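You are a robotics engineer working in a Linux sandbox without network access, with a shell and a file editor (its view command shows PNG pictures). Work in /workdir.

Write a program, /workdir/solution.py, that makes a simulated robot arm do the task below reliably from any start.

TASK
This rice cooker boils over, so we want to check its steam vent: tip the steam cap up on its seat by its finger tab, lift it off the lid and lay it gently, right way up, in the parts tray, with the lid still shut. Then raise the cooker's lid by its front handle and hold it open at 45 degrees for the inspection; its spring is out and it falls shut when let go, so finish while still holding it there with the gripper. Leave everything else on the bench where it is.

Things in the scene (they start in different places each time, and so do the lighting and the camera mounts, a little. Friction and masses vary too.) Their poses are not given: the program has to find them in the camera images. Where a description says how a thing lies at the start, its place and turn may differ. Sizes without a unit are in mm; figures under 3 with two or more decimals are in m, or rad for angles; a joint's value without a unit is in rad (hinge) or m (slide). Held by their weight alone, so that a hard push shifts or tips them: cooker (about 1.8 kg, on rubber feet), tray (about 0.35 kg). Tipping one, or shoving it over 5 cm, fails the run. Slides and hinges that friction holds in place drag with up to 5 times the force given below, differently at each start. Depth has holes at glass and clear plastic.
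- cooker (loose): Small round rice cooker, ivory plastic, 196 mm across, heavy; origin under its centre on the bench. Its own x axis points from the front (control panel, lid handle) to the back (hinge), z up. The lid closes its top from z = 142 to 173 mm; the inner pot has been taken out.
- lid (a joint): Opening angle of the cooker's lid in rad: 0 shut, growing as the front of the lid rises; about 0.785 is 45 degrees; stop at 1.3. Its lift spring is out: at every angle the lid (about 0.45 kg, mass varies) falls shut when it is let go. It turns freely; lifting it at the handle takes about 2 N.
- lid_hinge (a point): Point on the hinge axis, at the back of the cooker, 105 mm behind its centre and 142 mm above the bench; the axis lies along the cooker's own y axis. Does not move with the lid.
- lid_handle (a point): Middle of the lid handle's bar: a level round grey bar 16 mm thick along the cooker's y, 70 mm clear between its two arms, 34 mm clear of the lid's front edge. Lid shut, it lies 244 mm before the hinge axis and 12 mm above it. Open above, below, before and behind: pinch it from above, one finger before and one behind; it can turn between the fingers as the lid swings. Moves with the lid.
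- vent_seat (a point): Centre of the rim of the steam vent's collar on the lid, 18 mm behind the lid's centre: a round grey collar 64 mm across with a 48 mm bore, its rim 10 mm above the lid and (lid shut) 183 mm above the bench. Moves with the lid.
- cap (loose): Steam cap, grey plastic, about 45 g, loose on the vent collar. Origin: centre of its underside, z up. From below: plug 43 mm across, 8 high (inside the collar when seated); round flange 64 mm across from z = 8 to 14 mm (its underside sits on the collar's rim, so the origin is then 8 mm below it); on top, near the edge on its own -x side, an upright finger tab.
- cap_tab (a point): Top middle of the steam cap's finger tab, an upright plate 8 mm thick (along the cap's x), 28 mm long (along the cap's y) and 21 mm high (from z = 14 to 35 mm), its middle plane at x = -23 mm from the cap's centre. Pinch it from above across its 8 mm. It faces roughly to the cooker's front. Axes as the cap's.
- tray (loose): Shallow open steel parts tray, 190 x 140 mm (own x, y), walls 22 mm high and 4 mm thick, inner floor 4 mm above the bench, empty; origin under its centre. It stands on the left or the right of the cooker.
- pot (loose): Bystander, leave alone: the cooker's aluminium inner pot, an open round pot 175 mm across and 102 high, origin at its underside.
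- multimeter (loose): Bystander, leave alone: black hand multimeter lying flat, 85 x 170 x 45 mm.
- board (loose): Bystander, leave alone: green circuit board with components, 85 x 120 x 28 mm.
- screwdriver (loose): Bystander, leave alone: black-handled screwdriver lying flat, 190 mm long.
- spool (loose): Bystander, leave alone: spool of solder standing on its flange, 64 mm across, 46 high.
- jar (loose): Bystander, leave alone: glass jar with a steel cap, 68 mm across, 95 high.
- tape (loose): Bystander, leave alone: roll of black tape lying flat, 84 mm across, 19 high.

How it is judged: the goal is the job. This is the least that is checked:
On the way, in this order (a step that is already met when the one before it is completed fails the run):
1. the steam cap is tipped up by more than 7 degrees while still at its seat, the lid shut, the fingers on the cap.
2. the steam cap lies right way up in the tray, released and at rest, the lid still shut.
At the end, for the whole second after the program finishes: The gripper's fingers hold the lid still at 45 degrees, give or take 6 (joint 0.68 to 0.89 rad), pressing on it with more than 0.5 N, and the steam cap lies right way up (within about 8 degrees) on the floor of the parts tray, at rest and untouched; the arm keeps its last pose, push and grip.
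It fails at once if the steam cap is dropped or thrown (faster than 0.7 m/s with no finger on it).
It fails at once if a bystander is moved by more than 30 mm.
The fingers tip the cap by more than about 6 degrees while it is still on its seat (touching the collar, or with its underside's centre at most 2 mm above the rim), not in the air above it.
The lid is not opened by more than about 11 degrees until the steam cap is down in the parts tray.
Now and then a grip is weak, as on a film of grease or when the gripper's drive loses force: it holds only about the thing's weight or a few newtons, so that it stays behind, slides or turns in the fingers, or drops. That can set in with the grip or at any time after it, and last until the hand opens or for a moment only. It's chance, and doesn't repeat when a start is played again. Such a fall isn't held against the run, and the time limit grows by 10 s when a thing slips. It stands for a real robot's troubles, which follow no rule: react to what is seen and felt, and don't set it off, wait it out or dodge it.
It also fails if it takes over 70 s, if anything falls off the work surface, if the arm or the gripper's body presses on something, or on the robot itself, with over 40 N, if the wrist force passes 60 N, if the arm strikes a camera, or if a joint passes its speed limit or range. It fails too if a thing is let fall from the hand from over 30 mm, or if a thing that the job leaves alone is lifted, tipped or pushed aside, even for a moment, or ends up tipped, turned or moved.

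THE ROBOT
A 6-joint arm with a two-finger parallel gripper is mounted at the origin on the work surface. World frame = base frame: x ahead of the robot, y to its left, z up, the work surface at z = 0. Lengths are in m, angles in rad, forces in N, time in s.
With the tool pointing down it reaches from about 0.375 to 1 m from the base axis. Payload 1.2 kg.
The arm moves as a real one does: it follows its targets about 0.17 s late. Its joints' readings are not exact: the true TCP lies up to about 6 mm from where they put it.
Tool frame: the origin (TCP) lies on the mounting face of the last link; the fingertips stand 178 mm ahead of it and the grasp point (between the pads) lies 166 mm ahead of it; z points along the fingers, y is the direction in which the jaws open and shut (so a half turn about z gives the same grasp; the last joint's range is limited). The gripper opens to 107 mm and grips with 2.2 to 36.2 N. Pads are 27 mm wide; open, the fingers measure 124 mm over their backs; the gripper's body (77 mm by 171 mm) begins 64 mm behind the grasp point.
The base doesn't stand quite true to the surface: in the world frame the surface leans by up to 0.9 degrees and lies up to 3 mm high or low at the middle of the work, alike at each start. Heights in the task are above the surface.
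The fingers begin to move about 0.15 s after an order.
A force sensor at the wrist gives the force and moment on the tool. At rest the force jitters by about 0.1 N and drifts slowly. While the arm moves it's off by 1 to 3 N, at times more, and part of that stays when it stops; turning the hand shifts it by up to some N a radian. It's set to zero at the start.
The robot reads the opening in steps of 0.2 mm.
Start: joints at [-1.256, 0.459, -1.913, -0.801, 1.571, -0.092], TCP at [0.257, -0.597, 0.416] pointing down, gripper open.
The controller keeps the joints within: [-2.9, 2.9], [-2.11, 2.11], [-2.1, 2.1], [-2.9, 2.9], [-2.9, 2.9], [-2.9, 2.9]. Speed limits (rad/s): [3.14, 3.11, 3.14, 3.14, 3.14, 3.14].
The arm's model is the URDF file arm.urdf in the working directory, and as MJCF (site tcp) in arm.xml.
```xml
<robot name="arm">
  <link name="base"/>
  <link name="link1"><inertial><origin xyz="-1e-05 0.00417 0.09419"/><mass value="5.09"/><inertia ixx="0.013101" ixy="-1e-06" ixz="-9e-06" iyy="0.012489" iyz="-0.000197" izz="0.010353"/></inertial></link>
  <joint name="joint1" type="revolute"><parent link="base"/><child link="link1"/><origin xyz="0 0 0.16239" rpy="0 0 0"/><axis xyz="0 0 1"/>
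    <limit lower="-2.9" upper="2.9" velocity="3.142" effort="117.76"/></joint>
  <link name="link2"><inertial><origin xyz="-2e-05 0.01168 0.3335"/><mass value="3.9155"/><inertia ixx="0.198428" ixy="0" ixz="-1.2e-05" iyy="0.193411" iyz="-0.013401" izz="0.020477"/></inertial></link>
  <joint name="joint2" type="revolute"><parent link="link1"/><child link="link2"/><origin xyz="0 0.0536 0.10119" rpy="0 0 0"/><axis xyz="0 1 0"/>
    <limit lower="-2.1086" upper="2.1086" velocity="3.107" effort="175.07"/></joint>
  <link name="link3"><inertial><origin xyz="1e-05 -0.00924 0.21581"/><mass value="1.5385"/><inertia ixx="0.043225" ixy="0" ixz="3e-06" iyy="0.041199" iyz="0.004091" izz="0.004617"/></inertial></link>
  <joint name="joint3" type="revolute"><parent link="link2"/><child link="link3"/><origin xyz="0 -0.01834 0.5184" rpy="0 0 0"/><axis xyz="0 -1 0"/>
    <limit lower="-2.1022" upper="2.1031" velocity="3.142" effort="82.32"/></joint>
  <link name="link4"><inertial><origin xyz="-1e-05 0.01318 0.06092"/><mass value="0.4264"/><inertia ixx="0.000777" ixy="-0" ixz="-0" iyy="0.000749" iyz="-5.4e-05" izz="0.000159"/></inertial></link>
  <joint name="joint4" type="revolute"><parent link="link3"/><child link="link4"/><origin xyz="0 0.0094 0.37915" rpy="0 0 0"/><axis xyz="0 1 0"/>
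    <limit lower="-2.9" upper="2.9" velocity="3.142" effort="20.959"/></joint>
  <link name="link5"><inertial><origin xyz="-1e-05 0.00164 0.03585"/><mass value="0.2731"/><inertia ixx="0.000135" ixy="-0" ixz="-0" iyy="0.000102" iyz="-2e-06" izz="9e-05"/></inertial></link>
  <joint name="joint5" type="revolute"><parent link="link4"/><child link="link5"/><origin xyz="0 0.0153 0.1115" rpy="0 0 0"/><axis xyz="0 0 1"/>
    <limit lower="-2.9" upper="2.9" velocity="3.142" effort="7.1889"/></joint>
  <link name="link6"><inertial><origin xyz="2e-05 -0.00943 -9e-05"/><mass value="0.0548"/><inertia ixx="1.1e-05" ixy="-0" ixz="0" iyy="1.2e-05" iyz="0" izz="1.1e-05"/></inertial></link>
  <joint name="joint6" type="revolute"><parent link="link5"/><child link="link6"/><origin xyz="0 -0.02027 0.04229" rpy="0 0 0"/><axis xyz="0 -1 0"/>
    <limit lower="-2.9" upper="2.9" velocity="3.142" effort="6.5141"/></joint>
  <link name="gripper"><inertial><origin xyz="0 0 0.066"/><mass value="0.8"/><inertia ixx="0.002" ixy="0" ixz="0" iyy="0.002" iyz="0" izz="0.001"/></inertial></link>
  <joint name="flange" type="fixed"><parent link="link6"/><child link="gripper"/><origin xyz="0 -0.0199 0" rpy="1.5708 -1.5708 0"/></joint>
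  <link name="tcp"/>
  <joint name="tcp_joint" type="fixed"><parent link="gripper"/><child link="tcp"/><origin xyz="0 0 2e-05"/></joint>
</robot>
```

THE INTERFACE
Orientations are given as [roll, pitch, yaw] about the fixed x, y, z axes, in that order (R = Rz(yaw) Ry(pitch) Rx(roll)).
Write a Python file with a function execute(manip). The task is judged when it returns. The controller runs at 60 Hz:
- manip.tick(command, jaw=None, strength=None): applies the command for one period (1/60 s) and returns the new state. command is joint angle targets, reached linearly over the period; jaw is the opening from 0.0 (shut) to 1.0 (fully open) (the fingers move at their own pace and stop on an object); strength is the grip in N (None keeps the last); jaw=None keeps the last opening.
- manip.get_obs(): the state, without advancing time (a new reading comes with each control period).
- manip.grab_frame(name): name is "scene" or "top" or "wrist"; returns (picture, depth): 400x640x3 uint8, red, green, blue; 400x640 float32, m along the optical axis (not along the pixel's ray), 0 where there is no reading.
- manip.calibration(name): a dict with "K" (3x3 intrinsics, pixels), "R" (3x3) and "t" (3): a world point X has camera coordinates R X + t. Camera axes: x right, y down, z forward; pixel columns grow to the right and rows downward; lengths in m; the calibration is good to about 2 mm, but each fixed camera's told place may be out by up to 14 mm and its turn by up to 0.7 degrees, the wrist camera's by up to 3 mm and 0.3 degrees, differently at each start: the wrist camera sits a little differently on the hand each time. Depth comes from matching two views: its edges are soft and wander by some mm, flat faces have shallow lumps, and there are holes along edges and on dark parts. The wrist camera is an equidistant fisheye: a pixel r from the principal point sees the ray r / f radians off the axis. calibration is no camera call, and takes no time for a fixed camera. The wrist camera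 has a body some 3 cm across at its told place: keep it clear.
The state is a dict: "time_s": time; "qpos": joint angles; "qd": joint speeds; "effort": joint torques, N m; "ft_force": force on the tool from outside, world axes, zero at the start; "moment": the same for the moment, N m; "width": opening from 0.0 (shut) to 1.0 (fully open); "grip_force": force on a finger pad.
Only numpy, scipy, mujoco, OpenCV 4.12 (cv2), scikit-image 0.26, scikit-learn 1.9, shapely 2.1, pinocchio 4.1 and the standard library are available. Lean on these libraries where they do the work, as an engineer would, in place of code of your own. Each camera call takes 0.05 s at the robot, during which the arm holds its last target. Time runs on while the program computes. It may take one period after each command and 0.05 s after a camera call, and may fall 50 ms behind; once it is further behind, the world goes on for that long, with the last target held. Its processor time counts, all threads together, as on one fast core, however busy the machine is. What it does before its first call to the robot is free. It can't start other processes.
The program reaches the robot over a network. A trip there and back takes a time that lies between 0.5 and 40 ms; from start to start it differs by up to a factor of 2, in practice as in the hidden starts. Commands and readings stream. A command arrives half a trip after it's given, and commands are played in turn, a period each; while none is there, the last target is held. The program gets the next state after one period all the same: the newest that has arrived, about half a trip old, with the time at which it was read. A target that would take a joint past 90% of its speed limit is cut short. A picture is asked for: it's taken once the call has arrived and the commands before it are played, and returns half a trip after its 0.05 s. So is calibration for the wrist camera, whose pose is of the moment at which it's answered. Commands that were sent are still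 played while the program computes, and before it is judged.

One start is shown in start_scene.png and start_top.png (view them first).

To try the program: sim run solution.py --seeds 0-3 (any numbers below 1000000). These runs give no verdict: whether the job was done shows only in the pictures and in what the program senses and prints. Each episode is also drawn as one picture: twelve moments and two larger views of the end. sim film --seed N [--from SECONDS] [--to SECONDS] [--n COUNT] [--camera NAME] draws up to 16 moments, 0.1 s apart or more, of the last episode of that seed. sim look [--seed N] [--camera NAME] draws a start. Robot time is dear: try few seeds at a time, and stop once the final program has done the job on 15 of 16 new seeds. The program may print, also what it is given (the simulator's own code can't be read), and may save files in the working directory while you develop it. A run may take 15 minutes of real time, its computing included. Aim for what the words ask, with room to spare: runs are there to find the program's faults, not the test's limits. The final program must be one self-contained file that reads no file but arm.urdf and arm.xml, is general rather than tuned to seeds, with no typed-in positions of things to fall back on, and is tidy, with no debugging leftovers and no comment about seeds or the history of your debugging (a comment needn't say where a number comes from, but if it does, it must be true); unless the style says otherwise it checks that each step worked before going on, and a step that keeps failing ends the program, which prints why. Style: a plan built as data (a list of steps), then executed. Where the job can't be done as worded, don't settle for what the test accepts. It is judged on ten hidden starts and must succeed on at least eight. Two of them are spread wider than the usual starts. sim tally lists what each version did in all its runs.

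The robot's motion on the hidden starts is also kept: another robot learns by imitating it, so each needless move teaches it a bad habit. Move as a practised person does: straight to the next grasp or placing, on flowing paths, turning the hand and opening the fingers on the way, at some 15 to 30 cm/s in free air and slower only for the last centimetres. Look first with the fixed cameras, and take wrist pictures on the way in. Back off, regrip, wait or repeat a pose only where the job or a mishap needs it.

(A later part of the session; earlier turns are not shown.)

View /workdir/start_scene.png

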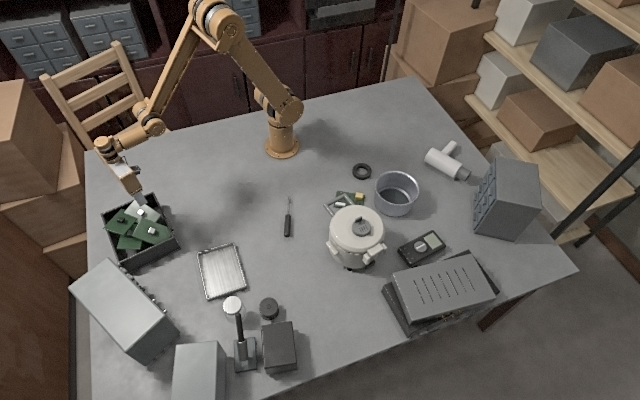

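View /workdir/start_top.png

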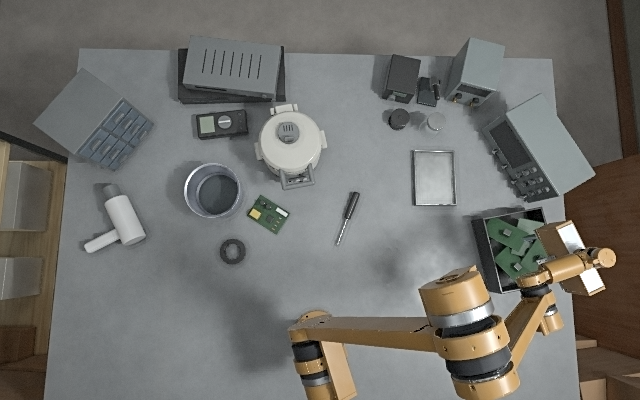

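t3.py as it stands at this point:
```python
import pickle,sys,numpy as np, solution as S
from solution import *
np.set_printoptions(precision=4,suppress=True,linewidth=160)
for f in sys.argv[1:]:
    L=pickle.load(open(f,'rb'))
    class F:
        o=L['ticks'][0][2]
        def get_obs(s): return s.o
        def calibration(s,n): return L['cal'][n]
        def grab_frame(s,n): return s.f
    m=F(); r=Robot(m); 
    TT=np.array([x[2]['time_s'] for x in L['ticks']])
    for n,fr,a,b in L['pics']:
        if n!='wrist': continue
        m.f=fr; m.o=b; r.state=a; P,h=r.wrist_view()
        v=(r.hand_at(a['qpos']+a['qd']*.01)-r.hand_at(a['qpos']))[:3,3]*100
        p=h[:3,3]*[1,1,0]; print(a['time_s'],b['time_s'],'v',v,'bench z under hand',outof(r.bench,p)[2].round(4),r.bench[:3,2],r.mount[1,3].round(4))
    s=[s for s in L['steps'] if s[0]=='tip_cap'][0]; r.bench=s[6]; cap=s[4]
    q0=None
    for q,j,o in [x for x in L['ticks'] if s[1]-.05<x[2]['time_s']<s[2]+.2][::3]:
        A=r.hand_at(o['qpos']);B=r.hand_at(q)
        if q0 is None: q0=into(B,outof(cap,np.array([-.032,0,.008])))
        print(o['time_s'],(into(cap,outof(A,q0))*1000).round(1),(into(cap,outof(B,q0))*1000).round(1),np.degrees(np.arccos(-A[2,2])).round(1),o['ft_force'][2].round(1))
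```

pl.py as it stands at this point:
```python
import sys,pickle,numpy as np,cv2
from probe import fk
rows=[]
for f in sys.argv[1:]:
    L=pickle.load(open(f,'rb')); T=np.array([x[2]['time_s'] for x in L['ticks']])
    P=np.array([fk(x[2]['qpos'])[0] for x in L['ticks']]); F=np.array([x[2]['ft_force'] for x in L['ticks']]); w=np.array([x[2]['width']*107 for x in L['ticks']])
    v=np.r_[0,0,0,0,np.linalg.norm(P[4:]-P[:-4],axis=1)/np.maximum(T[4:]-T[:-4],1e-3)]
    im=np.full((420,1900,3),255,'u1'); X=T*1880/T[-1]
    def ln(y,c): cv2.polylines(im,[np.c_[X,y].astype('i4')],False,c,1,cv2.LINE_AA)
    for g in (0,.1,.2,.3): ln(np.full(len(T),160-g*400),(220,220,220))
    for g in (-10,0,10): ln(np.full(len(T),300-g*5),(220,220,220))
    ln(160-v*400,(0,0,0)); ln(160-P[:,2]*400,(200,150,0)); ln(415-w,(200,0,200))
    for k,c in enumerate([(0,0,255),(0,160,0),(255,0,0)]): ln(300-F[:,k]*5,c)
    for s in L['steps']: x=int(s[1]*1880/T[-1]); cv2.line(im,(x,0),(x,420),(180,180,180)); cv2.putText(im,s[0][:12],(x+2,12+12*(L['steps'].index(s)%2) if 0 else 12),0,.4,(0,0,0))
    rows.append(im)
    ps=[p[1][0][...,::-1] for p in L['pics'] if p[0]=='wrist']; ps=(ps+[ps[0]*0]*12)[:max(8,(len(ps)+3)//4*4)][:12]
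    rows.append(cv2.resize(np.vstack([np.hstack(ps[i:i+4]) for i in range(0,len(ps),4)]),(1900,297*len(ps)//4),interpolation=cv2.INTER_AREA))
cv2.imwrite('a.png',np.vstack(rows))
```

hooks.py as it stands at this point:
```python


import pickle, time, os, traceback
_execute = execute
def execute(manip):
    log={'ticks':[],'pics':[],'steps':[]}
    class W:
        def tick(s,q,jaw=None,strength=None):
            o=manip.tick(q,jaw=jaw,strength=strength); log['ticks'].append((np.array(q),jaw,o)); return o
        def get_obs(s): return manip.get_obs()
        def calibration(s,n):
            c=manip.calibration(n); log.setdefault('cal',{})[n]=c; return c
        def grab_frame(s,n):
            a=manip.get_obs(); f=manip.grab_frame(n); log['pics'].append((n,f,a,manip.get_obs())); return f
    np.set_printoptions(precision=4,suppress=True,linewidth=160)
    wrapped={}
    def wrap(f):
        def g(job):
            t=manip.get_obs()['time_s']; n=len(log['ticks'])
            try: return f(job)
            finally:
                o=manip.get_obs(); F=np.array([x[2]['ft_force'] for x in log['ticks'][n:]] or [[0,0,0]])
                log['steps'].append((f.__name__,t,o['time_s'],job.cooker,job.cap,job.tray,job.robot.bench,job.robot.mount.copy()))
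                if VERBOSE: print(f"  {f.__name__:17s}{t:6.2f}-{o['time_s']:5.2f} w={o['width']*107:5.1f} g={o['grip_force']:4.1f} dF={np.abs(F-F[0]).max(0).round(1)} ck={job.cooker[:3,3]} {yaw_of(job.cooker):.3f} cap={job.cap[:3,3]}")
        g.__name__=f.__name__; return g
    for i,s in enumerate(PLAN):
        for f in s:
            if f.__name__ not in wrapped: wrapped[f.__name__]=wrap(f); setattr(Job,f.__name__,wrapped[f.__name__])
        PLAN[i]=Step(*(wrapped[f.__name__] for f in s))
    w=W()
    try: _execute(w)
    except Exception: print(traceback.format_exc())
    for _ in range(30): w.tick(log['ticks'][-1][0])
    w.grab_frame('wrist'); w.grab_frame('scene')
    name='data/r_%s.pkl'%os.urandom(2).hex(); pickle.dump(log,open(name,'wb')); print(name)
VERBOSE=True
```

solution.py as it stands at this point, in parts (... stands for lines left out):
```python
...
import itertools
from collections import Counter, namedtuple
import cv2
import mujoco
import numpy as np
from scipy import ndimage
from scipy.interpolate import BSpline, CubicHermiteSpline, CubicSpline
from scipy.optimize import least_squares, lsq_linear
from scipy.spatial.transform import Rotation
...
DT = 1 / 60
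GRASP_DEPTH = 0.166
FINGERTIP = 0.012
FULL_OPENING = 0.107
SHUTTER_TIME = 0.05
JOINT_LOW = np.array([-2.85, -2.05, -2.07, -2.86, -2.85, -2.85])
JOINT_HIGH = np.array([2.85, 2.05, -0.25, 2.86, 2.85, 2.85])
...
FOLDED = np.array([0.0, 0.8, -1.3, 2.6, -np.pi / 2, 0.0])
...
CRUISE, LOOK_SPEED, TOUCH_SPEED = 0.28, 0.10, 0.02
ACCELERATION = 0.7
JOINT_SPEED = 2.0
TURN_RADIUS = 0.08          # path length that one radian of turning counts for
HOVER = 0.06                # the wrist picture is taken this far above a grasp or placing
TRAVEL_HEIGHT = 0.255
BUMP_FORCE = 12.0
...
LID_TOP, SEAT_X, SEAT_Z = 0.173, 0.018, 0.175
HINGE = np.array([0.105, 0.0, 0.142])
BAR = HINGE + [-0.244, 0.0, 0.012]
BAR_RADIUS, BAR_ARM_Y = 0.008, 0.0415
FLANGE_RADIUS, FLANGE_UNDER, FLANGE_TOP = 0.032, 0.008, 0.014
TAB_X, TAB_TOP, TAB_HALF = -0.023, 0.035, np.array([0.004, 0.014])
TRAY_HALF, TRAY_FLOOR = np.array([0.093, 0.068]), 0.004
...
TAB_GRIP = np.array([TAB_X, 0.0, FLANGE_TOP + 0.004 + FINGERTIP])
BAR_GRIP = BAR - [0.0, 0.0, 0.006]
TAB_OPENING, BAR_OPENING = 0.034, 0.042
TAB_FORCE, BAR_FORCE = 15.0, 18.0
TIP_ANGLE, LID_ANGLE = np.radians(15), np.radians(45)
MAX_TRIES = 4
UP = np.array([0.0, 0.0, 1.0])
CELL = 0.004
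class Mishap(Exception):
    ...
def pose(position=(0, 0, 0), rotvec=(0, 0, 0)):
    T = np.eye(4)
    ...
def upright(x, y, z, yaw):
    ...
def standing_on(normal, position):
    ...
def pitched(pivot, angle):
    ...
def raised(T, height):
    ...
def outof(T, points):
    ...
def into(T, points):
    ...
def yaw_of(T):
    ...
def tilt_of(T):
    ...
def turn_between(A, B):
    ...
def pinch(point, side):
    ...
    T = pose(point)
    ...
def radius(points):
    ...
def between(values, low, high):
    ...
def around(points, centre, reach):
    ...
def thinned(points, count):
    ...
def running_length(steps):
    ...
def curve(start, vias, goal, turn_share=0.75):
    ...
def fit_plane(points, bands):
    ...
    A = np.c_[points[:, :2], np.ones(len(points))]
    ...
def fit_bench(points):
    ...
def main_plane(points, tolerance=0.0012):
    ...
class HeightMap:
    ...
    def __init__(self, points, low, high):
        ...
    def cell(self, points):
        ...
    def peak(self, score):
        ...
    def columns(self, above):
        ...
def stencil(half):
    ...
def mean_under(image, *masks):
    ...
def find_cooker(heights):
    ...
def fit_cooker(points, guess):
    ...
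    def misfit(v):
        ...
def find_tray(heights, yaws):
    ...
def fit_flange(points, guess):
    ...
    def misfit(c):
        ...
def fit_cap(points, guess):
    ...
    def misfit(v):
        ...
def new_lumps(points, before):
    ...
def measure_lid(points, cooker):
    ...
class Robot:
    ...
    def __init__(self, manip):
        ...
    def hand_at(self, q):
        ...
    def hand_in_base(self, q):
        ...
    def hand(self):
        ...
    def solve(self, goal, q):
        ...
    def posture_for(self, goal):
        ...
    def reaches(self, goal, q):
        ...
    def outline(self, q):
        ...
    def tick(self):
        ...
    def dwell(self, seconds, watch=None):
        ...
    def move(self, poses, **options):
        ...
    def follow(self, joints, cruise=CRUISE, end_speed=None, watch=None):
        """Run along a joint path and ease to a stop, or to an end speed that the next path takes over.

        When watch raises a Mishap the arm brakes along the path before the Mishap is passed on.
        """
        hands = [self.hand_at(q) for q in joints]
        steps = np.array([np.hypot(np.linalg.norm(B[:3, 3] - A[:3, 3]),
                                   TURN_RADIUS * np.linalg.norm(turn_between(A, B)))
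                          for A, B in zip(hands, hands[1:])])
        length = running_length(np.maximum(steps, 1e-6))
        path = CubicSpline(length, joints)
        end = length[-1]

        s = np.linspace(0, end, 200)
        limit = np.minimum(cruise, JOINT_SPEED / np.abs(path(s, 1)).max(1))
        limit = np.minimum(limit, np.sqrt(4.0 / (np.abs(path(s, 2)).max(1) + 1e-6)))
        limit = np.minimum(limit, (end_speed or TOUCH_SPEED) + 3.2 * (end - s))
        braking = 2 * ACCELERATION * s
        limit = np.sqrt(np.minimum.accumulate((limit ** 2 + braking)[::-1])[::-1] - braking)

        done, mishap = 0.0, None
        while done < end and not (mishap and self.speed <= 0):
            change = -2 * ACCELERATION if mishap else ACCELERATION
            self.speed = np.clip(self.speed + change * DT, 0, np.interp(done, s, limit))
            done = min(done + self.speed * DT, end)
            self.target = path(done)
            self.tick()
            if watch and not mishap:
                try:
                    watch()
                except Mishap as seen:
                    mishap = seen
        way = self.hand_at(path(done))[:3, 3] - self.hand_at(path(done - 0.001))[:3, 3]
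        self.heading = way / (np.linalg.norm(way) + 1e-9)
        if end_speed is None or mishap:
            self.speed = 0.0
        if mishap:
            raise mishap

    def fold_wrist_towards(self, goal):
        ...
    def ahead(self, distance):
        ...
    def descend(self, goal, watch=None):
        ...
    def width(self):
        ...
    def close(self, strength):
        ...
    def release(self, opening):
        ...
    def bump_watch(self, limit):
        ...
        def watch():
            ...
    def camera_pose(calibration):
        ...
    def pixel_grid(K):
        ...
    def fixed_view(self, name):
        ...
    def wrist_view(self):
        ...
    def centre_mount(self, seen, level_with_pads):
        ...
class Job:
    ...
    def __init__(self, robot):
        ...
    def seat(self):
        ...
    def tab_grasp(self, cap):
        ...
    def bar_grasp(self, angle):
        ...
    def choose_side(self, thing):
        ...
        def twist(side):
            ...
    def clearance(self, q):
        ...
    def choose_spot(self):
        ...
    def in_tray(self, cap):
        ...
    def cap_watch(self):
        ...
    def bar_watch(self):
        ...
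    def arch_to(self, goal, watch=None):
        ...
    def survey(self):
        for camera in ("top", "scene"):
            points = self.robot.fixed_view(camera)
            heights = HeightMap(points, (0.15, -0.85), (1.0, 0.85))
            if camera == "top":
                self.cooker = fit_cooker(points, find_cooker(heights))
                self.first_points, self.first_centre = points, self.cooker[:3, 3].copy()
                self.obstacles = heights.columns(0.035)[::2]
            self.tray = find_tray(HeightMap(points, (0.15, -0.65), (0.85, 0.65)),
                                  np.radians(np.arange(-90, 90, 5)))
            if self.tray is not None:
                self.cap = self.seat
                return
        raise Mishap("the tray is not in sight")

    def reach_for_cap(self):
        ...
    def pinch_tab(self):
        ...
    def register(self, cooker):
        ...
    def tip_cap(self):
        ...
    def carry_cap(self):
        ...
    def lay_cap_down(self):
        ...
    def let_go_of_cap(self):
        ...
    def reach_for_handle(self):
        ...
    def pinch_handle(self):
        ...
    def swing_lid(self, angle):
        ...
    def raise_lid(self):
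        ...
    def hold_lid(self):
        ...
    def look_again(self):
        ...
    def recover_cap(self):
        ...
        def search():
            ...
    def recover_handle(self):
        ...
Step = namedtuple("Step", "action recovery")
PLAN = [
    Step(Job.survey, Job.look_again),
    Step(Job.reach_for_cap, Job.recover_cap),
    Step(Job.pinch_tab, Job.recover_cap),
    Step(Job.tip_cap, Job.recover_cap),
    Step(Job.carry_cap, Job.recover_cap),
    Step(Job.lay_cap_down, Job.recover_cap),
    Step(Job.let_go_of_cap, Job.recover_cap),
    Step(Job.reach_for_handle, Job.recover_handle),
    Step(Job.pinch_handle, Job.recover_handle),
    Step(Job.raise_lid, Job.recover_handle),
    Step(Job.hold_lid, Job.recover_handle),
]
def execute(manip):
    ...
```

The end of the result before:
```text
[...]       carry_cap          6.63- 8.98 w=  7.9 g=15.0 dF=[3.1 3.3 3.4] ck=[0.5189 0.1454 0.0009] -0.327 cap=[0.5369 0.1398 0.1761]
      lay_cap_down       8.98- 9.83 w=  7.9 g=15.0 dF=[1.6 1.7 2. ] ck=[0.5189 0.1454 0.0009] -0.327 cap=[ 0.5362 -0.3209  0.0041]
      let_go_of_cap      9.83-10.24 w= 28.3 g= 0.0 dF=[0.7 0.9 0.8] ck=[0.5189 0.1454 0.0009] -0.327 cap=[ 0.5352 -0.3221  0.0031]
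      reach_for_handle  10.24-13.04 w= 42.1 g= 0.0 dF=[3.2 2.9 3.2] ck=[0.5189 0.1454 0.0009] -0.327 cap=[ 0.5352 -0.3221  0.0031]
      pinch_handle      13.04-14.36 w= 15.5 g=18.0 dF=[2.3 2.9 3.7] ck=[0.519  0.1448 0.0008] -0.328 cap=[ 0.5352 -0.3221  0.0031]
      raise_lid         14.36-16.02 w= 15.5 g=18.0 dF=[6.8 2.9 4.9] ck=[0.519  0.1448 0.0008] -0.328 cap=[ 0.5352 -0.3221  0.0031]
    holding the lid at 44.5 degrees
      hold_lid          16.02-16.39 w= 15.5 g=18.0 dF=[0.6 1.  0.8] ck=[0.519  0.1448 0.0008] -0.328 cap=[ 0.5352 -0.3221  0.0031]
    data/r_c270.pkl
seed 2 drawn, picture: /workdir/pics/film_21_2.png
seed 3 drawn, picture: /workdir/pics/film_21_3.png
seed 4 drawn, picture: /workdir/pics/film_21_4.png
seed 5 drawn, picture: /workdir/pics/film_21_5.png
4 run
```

```bash
cd /workdir; python t3.py data/r_2427.pkl data/r_c270.pkl | grep -v bench; python pl.py data/r_2427.pkl
```

View /workdir/a.png

```text
5.3417 [-32.    0.    8.2] [-32.   0.   8.] 0.1 -0.1
5.3917 [-32.    0.    8.2] [-32.   0.   8.] 0.1 0.1
5.4417 [-32.    0.    8.2] [-32.    0.    8.3] 0.1 0.5
5.4917 [-32.   -0.    8.1] [-32.    0.    8.3] 0.1 7.2
5.5417 [-32.  -0.   8.] [-32.    0.    8.3] 0.3 12.5
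5.5917 [-31.9  -0.    8. ] [-32.    0.    8.4] 1.2 13.0
5.6417 [-31.9  -0.    8. ] [-31.9   0.    8.4] 2.5 10.3
5.6917 [-31.9   0.    8. ] [-31.9   0.    8.4] 4.0 7.8
5.7417 [-32.   0.   8.] [-31.9   0.    8.4] 5.6 5.9
5.7917 [-32.    0.1   8. ] [-31.9   0.    8.4] 7.2 2.8
5.8417 [-32.    0.1   8.1] [-31.9   0.    8.4] 8.8 1.5
5.8917 [-32.    0.1   8.1] [-31.9   0.    8.5] 10.2 0.5
5.9417 [-32.1   0.2   8.2] [-31.9   0.    8.5] 11.5 -0.1
5.9917 [-32.1   0.2   8.2] [-31.9   0.    8.5] 12.6 -0.1
6.1083 [-32.4   0.3   8.6] [-31.9   0.    8.7] 14.2 -0.0
6.1583 [-32.3   0.3   8.6] [-31.9  -0.   10.4] 14.5 -0.6
6.2083 [-32.1   0.2   8.4] [-31.7  -0.4  13.9] 14.7 -0.4
6.2583 [-32.    0.1   8.5] [-31.2  -1.8  18.9] 14.7 -0.6
5.8833 [-32.    0.    8.3] [-32.  -0.   8.] 0.6 0.8
5.9333 [-32.    0.    8.3] [-32.   0.   8.] 0.6 0.9
5.9833 [-32.    0.    8.3] [-32.    0.    8.2] 0.6 0.9
6.0333 [-31.9  -0.    8.2] [-32.    0.    8.3] 0.6 5.1
6.0833 [-31.9  -0.1   8.1] [-32.    0.    8.3] 1.0 9.6
6.1333 [-31.8  -0.1   8.1] [-32.    0.    8.3] 1.9 9.7
6.1833 [-31.8  -0.1   8. ] [-32.    0.    8.3] 3.2 8.0
6.2333 [-31.8  -0.    8. ] [-32.    0.    8.3] 4.7 5.8
6.2833 [-31.8  -0.    8. ] [-32.    0.    8.3] 6.3 4.4
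6.3333 [-31.8  -0.    8. ] [-32.    0.    8.3] 8.0 3.2
6.3833 [-31.8   0.    8. ] [-32.    0.    8.3] 9.5 2.1
6.4333 [-32.   0.   8.] [-32.    0.    8.3] 10.9 1.4
6.4833 [-32.1   0.    8. ] [-32.    0.    8.3] 12.2 1.4
6.5333 [-32.2   0.    8. ] [-32.    0.    8.3] 13.3 0.6
6.65 [-32.6   0.2   8.1] [-32.    0.    8.6] 14.9 0.7
6.7 [-32.6   0.1   8.1] [-32.   -0.   10.4] 15.2 1.3
6.75 [-32.4   0.1   8.1] [-31.4  -0.6  13.8] 15.3 0.5
6.8 [-32.2  -0.    8.5] [-29.8  -2.2  18.5] 15.4 -0.8
```

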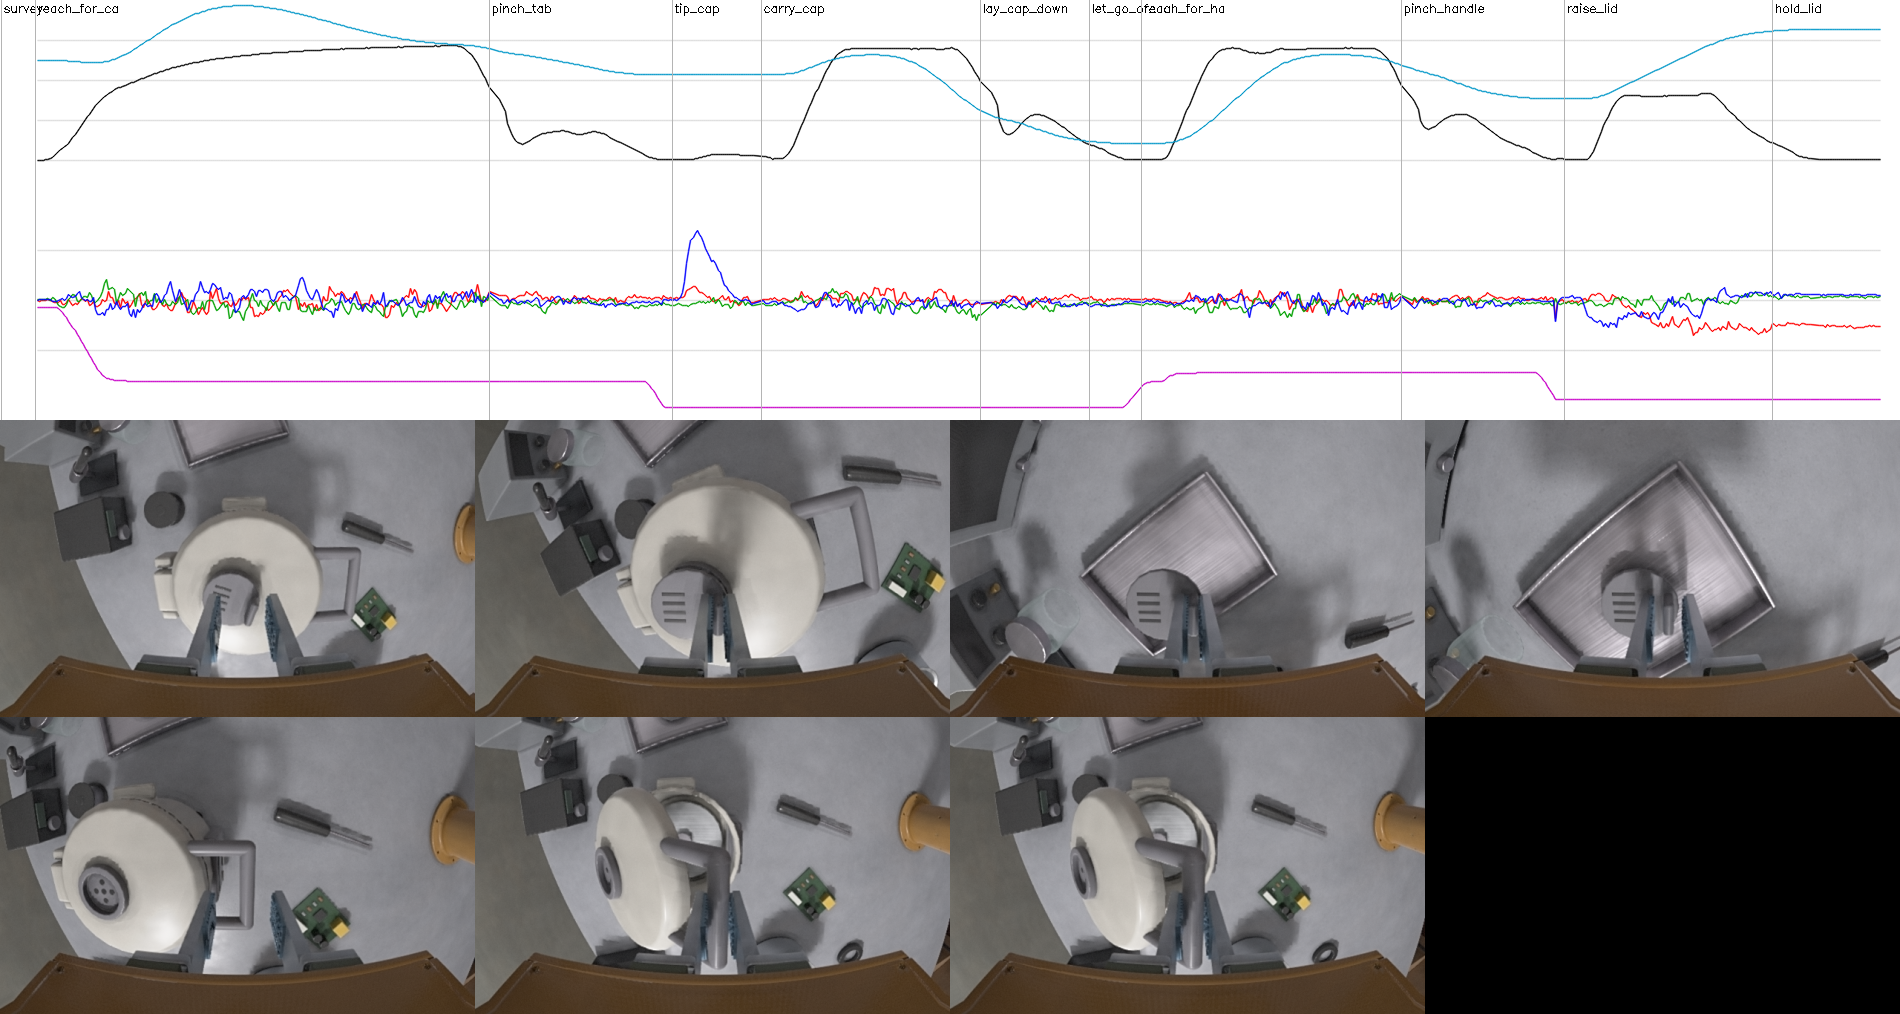

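```bash
cd /workdir; python - <<'E'
s=open('solution.py').read()
def rep(a,b):
    global s
    assert s.count(a)==1,a
    s=s.replace(a,b)
rep("change = -2 * ACCELERATION if mishap else ACCELERATION","change = ACCELERATION * (-2 if mishap else cruise / CRUISE)")
rep("""            points = self.robot.fixed_view(camera)
            heights""","""            points = self.robot.fixed_view(camera)
            points = points[(radius(points - self.robot.hand[:3, 3]) > 0.14) | (points[:, 2] < 0.12)]
            heights""")
open('solution.py','w').write(s)
s=open('hooks.py').read()
rep("            o=manip.tick(q,jaw=jaw","""            cur['n']+=1
            for f in FAULTS:
                if f[0]==cur['step'] and cur['n']==f[1] and f not in cur['used']: cur['used'].append(f); cur['left']=f[2]; cur['jaw']=(manip.get_obs()['width']*107+f[3])/107
            if cur['left']>0: cur['left']-=1; jaw=cur['jaw']
            o=manip.tick(q,jaw=jaw""")
rep("    class W:","    cur={'n':0,'step':'','left':0,'used':[]}\n    class W:")
rep("            try: return f(job)","            cur['n']=0; cur['step']=f.__name__\n            try: return f(job)")
s+="FAULTS=[]\n"
open('hooks.py','w').write(s)
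E
run(){ (cat solution.py hooks.py; echo "FAULTS=$2") > dev$1.py; sim run dev$1.py --seeds $1 | cut -c1-170; }
run 6 "[('carry_cap',1,14,2),('raise_lid',20,12,4)]"; run 7 "[('carry_cap',22,10,2),('raise_lid',50,15,25)]"; run 8 "[('carry_cap',60,10,2)]"
```

```text
seed 6: ran (24.2 s, 0.26 s of it while the program computed)
  peaks (forces smoothed over 0.04 s; joint_speed as a share of its limit): {'wrist_N': 8.5, 'joint_speed': 0.63}
  printed:
      survey             0.01- 0.28 w=107.1 g= 0.0 dF=[0 0 0] ck=[ 0.5925 -0.1428 -0.0013] -0.147 cap=[ 0.6103 -0.1454  0.1737]
      reach_for_cap      0.28- 3.67 w= 34.0 g= 0.0 dF=[6.4 7.2 4.1] ck=[ 0.5925 -0.1428 -0.0013] -0.147 cap=[ 0.6103 -0.1454  0.1737]
      pinch_tab          3.67- 5.01 w=  7.9 g=15.0 dF=[1.6 2.7 1.2] ck=[ 0.6016 -0.138   0.0001] -0.163 cap=[ 0.6188 -0.1415  0.1752]
      tip_cap            5.01- 5.89 w=  7.9 g=15.0 dF=[1.6 0.9 8.8] ck=[ 0.6016 -0.138   0.0001] -0.163 cap=[ 0.6188 -0.1415  0.1752]
      carry_cap          5.89- 6.58 w=  0.4 g= 0.0 dF=[1.4 2.9 1.8] ck=[ 0.6016 -0.138   0.0001] -0.163 cap=[ 0.6188 -0.1415  0.1752]
    carry cap: the cap slipped from the fingers
      recover_cap        6.58- 7.92 w= 34.0 g= 0.0 dF=[2.2 2.9 2.4] ck=[ 0.6016 -0.138   0.0001] -0.163 cap=[ 0.616  -0.1415  0.1753]
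      reach_for_cap      7.92- 8.72 w= 34.0 g= 0.0 dF=[2.  1.9 2.9] ck=[ 0.6016 -0.138   0.0001] -0.163 cap=[ 0.616  -0.1415  0.1753]
      pinch_tab          8.72-10.01 w=  7.9 g=15.0 dF=[1.6 1.6 2.5] ck=[ 0.6018 -0.1371  0.0001] -0.156 cap=[ 0.6169 -0.1405  0.1751]
      tip_cap           10.01-10.88 w=  7.9 g=15.0 dF=[1.3 1.5 7.8] ck=[ 0.6018 -0.1371  0.0001] -0.156 cap=[ 0.6169 -0.1405  0.1751]
      carry_cap         10.88-12.65 w=  7.9 g=15.0 dF=[2.9 2.3 2.3] ck=[ 0.6018 -0.1371  0.0001] -0.156 cap=[ 0.6169 -0.1405  0.1751]
      lay_cap_down      12.65-13.53 w=  7.9 g=15.0 dF=[3.8 1.9 1.9] ck=[ 0.6018 -0.1371  0.0001] -0.156 cap=[ 0.3713 -0.3003  0.004 ]
      let_go_of_cap     13.53-13.95 w= 29.1 g= 0.0 dF=[0.8 0.9 1.1] ck=[ 0.6018 -0.1371  0.0001] -0.156 cap=[ 0.3711 -0.2982  0.0033]
      reach_for_handle  13.95-15.75 w= 42.1 g= 0.0 dF=[2.6 2.9 3.1] ck=[ 0.6018 -0.1371  0.0001] -0.156 cap=[ 0.3711 -0.2982  0.0033]
      pinch_handle      15.75-17.01 w= 15.5 g=18.0 dF=[8.5 1.6 5.1] ck=[ 0.6013 -0.1382  0.0001] -0.165 cap=[ 0.3711 -0.2982  0.0033]
      raise_lid         17.01-17.89 w=  0.8 g= 0.0 dF=[4.2 2.  9.7] ck=[ 0.6013 -0.1382  0.0001] -0.165 cap=[ 0.3711 -0.2982  0.0033]
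    raise lid: the handle slipped from the fingers
      recover_handle    17.89-18.14 w= 10.4 g= 0.0 dF=[0.9 1.8 1.9] ck=[ 0.6013 -0.1382  0.0001] -0.165 cap=[ 0.3711 -0.2982  0.0033]
      reach_for_handle  18.14-18.84 w= 42.1 g= 0.0 dF=[1.5 2.3 2.6] ck=[ 0.6013 -0.1382  0.0001] -0.165 cap=[ 0.3711 -0.2982  0.0033]
      pinch_handle      18.84-20.14 w= 15.5 g=18.0 dF=[1.9 1.5 2.4] ck=[ 0.602  -0.1377  0.0001] -0.166 cap=[ 0.3711 -0.2982  0.0033]
      raise_lid         20.14-21.89 w= 15.5 g=18.0 dF=[6.4 2.8 5.6] ck=[ 0.602  -0.1377  0.0001] -0.166 cap=[ 0.3711 -0.2982  0.0033]
    holding the lid at 44.0 degrees
      hold_lid          21.89-22.26 w= 15.5 g=18.0 dF=[0.5 0.9 1.4] ck=[ 0.602  -0.1377  0.0001] -0.166 cap=[ 0.3711 -0.2982  0.0033]
    data/r_5b57.pkl
seed 6 drawn, picture: /workdir/pics/film_22_6.png
1 run
seed 7: ran (26.02 s, 0.25 s of it while the program computed)
  peaks (forces smoothed over 0.04 s; joint_speed as a share of its limit): {'wrist_N': 8.44, 'joint_speed': 0.57}
  printed:
      survey             0.01- 0.27 w=107.1 g= 0.0 dF=[0 0 0] ck=[ 0.5739 -0.0277 -0.0009] -0.154 cap=[ 0.5916 -0.0305  0.1741]
      reach_for_cap      0.27- 4.02 w= 34.0 g= 0.0 dF=[4.7 3.7 3.6] ck=[ 0.5739 -0.0277 -0.0009] -0.154 cap=[ 0.5916 -0.0305  0.1741]
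      pinch_tab          4.02- 5.45 w=  7.9 g=15.0 dF=[2.  1.9 2.6] ck=[ 0.5801 -0.0264  0.0004] -0.165 cap=[ 0.5978 -0.0273  0.1756]
      tip_cap            5.45- 6.33 w=  7.9 g=15.0 dF=[1.6 1.5 7.7] ck=[ 0.5801 -0.0264  0.0004] -0.165 cap=[ 0.5978 -0.0273  0.1756]
      carry_cap          6.33- 7.30 w=  0.4 g= 0.0 dF=[2.4 2.2 2.2] ck=[ 0.5801 -0.0264  0.0004] -0.165 cap=[ 0.5978 -0.0273  0.1756]
    carry cap: the cap slipped from the fingers
      recover_cap        7.30- 8.62 w= 34.0 g= 0.0 dF=[1.3 2.3 2.7] ck=[ 0.5801 -0.0264  0.0004] -0.165 cap=[0.5805 0.035  0.1723]
      reach_for_cap      8.62- 9.47 w= 34.0 g= 0.0 dF=[2.8 1.9 2.3] ck=[ 0.5801 -0.0264  0.0004] -0.165 cap=[0.5805 0.035  0.1723]
      pinch_tab          9.47-10.72 w=  7.9 g=15.0 dF=[1.6 1.7 1.8] ck=[ 0.5801 -0.0264  0.0004] -0.165 cap=[0.5804 0.035  0.1724]
      tip_cap           10.72-10.72 w=  7.9 g=15.0 dF=[0 0 0] ck=[ 0.5801 -0.0264  0.0004] -0.165 cap=[0.5804 0.035  0.1724]
      carry_cap         10.72-12.91 w=  7.9 g=15.0 dF=[2.1 2.8 3.5] ck=[ 0.5801 -0.0264  0.0004] -0.165 cap=[0.5804 0.035  0.1724]
      lay_cap_down      12.91-13.81 w=  7.9 g=15.0 dF=[1.5 2.5 2. ] ck=[ 0.5801 -0.0264  0.0004] -0.165 cap=[0.4482 0.4354 0.0041]
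      let_go_of_cap     13.81-14.22 w= 28.3 g= 0.0 dF=[0.3 0.5 0.8] ck=[ 0.5801 -0.0264  0.0004] -0.165 cap=[0.4474 0.4338 0.0034]
      reach_for_handle  14.22-16.77 w= 42.1 g= 0.0 dF=[3.3 3.  4.5] ck=[ 0.5801 -0.0264  0.0004] -0.165 cap=[0.4474 0.4338 0.0034]
      pinch_handle      16.77-18.00 w= 15.7 g=18.0 dF=[1.8 1.9 2.4] ck=[ 0.5809 -0.024   0.0004] -0.151 cap=[0.4474 0.4338 0.0034]
      raise_lid         18.00-19.47 w=  3.8 g= 0.0 dF=[5.  2.  5.5] ck=[ 0.5809 -0.024   0.0004] -0.151 cap=[0.4474 0.4338 0.0034]
    raise lid: the handle slipped from the fingers
      recover_handle    19.47-19.73 w= 13.4 g= 0.0 dF=[1.5 1.1 1.3] ck=[ 0.5809 -0.024   0.0004] -0.151 cap=[0.4474 0.4338 0.0034]
      reach_for_handle  19.73-20.72 w= 42.1 g= 0.0 dF=[2.5 3.  2.7] ck=[ 0.5809 -0.024   0.0004] -0.151 cap=[0.4474 0.4338 0.0034]
      pinch_handle      20.72-21.98 w= 15.7 g=18.0 dF=[7.3 1.2 1.4] ck=[ 0.5811 -0.0242  0.0004] -0.149 cap=[0.4474 0.4338 0.0034]
      raise_lid         21.98-23.73 w= 15.7 g=18.0 dF=[6.3 2.  5.6] ck=[ 0.5811 -0.0242  0.0004] -0.149 cap=[0.4474 0.4338 0.0034]
    holding the lid at 44.0 degrees
      hold_lid          23.73-24.09 w= 15.7 g=18.0 dF=[1.2 0.7 0.5] ck=[ 0.5811 -0.0242  0.0004] -0.149 cap=[0.4474 0.4338 0.0034]
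    data/r_0e8c.pkl
seed 7 drawn, picture: /workdir/pics/film_23_7.png
1 run
seed 8: ran (23.27 s, 0.35 s of it while the program computed)
  peaks (forces smoothed over 0.04 s; joint_speed as a share of its limit): {'wrist_N': 8.83, 'joint_speed': 0.62}
  printed:
      survey             0.01- 0.28 w=107.1 g= 0.0 dF=[0 0 0] ck=[ 0.5817  0.0047 -0.0004] 0.159 cap=[0.5995 0.0075 0.1746]
      reach_for_cap      0.28- 3.94 w= 34.0 g= 0.0 dF=[8.8 7.5 4.7] ck=[ 0.5817  0.0047 -0.0004] 0.159 cap=[0.5995 0.0075 0.1746]
      pinch_tab          3.94- 5.29 w=  7.9 g=15.0 dF=[2.  2.2 1.6] ck=[0.5877 0.017  0.0001] 0.151 cap=[0.6049 0.0201 0.1752]
      tip_cap            5.29- 6.17 w=  7.9 g=15.0 dF=[1.3 2.5 8.3] ck=[0.5877 0.017  0.0001] 0.151 cap=[0.6049 0.0201 0.1752]
      carry_cap          6.17- 7.77 w=  0.4 g= 0.0 dF=[3.1 3.5 3.8] ck=[0.5877 0.017  0.0001] 0.151 cap=[0.6049 0.0201 0.1752]
    carry cap: the cap slipped from the fingers
      recover_cap        7.77- 9.32 w= 34.0 g= 0.0 dF=[1.5 1.9 2.2] ck=[0.5877 0.017  0.0001] 0.151 cap=[ 0.3097 -0.1118  0.    ]
      reach_for_cap      9.32-11.02 w= 34.0 g= 0.0 dF=[3.7 3.9 3.6] ck=[0.5877 0.017  0.0001] 0.151 cap=[ 0.3097 -0.1118  0.    ]
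      pinch_tab         11.02-12.29 w=  7.9 g=15.0 dF=[2.3 1.9 2.7] ck=[0.5877 0.017  0.0001] 0.151 cap=[ 0.3077 -0.1104  0.0001]
      tip_cap           12.29-12.29 w=  7.9 g=15.0 dF=[0 0 0] ck=[0.5877 0.017  0.0001] 0.151 cap=[ 0.3077 -0.1104  0.0001]
      carry_cap         12.29-14.53 w=  7.9 g=15.0 dF=[2.6 3.3 4.4] ck=[0.5877 0.017  0.0001] 0.151 cap=[ 0.3077 -0.1104  0.0001]
      lay_cap_down      14.53-15.41 w=  7.9 g=15.0 dF=[1.6 1.6 2.3] ck=[0.5877 0.017  0.0001] 0.151 cap=[ 0.4399 -0.3217  0.004 ]
      let_go_of_cap     15.41-15.81 w= 28.3 g= 0.0 dF=[0.7 1.  5.5] ck=[0.5877 0.017  0.0001] 0.151 cap=[ 0.4394 -0.32    0.0035]
      reach_for_handle  15.81-17.93 w= 42.1 g= 0.0 dF=[3.3 3.  2.9] ck=[0.5877 0.017  0.0001] 0.151 cap=[ 0.4394 -0.32    0.0035]
      pinch_handle      17.93-19.18 w= 15.5 g=18.0 dF=[2.5 2.3 3.2] ck=[0.5883 0.0158 0.0001] 0.154 cap=[ 0.4394 -0.32    0.0035]
      raise_lid         19.18-20.93 w= 15.5 g=18.0 dF=[6.4 1.7 5.9] ck=[0.5883 0.0158 0.0001] 0.154 cap=[ 0.4394 -0.32    0.0035]
    holding the lid at 44.0 degrees
      hold_lid          20.93-21.30 w= 15.5 g=18.0 dF=[0.8 0.7 0.8] ck=[0.5883 0.0158 0.0001] 0.154 cap=[ 0.4394 -0.32    0.0035]
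    data/r_bdd0.pkl
seed 8 drawn, picture: /workdir/pics/film_24_8.png
1 run
```

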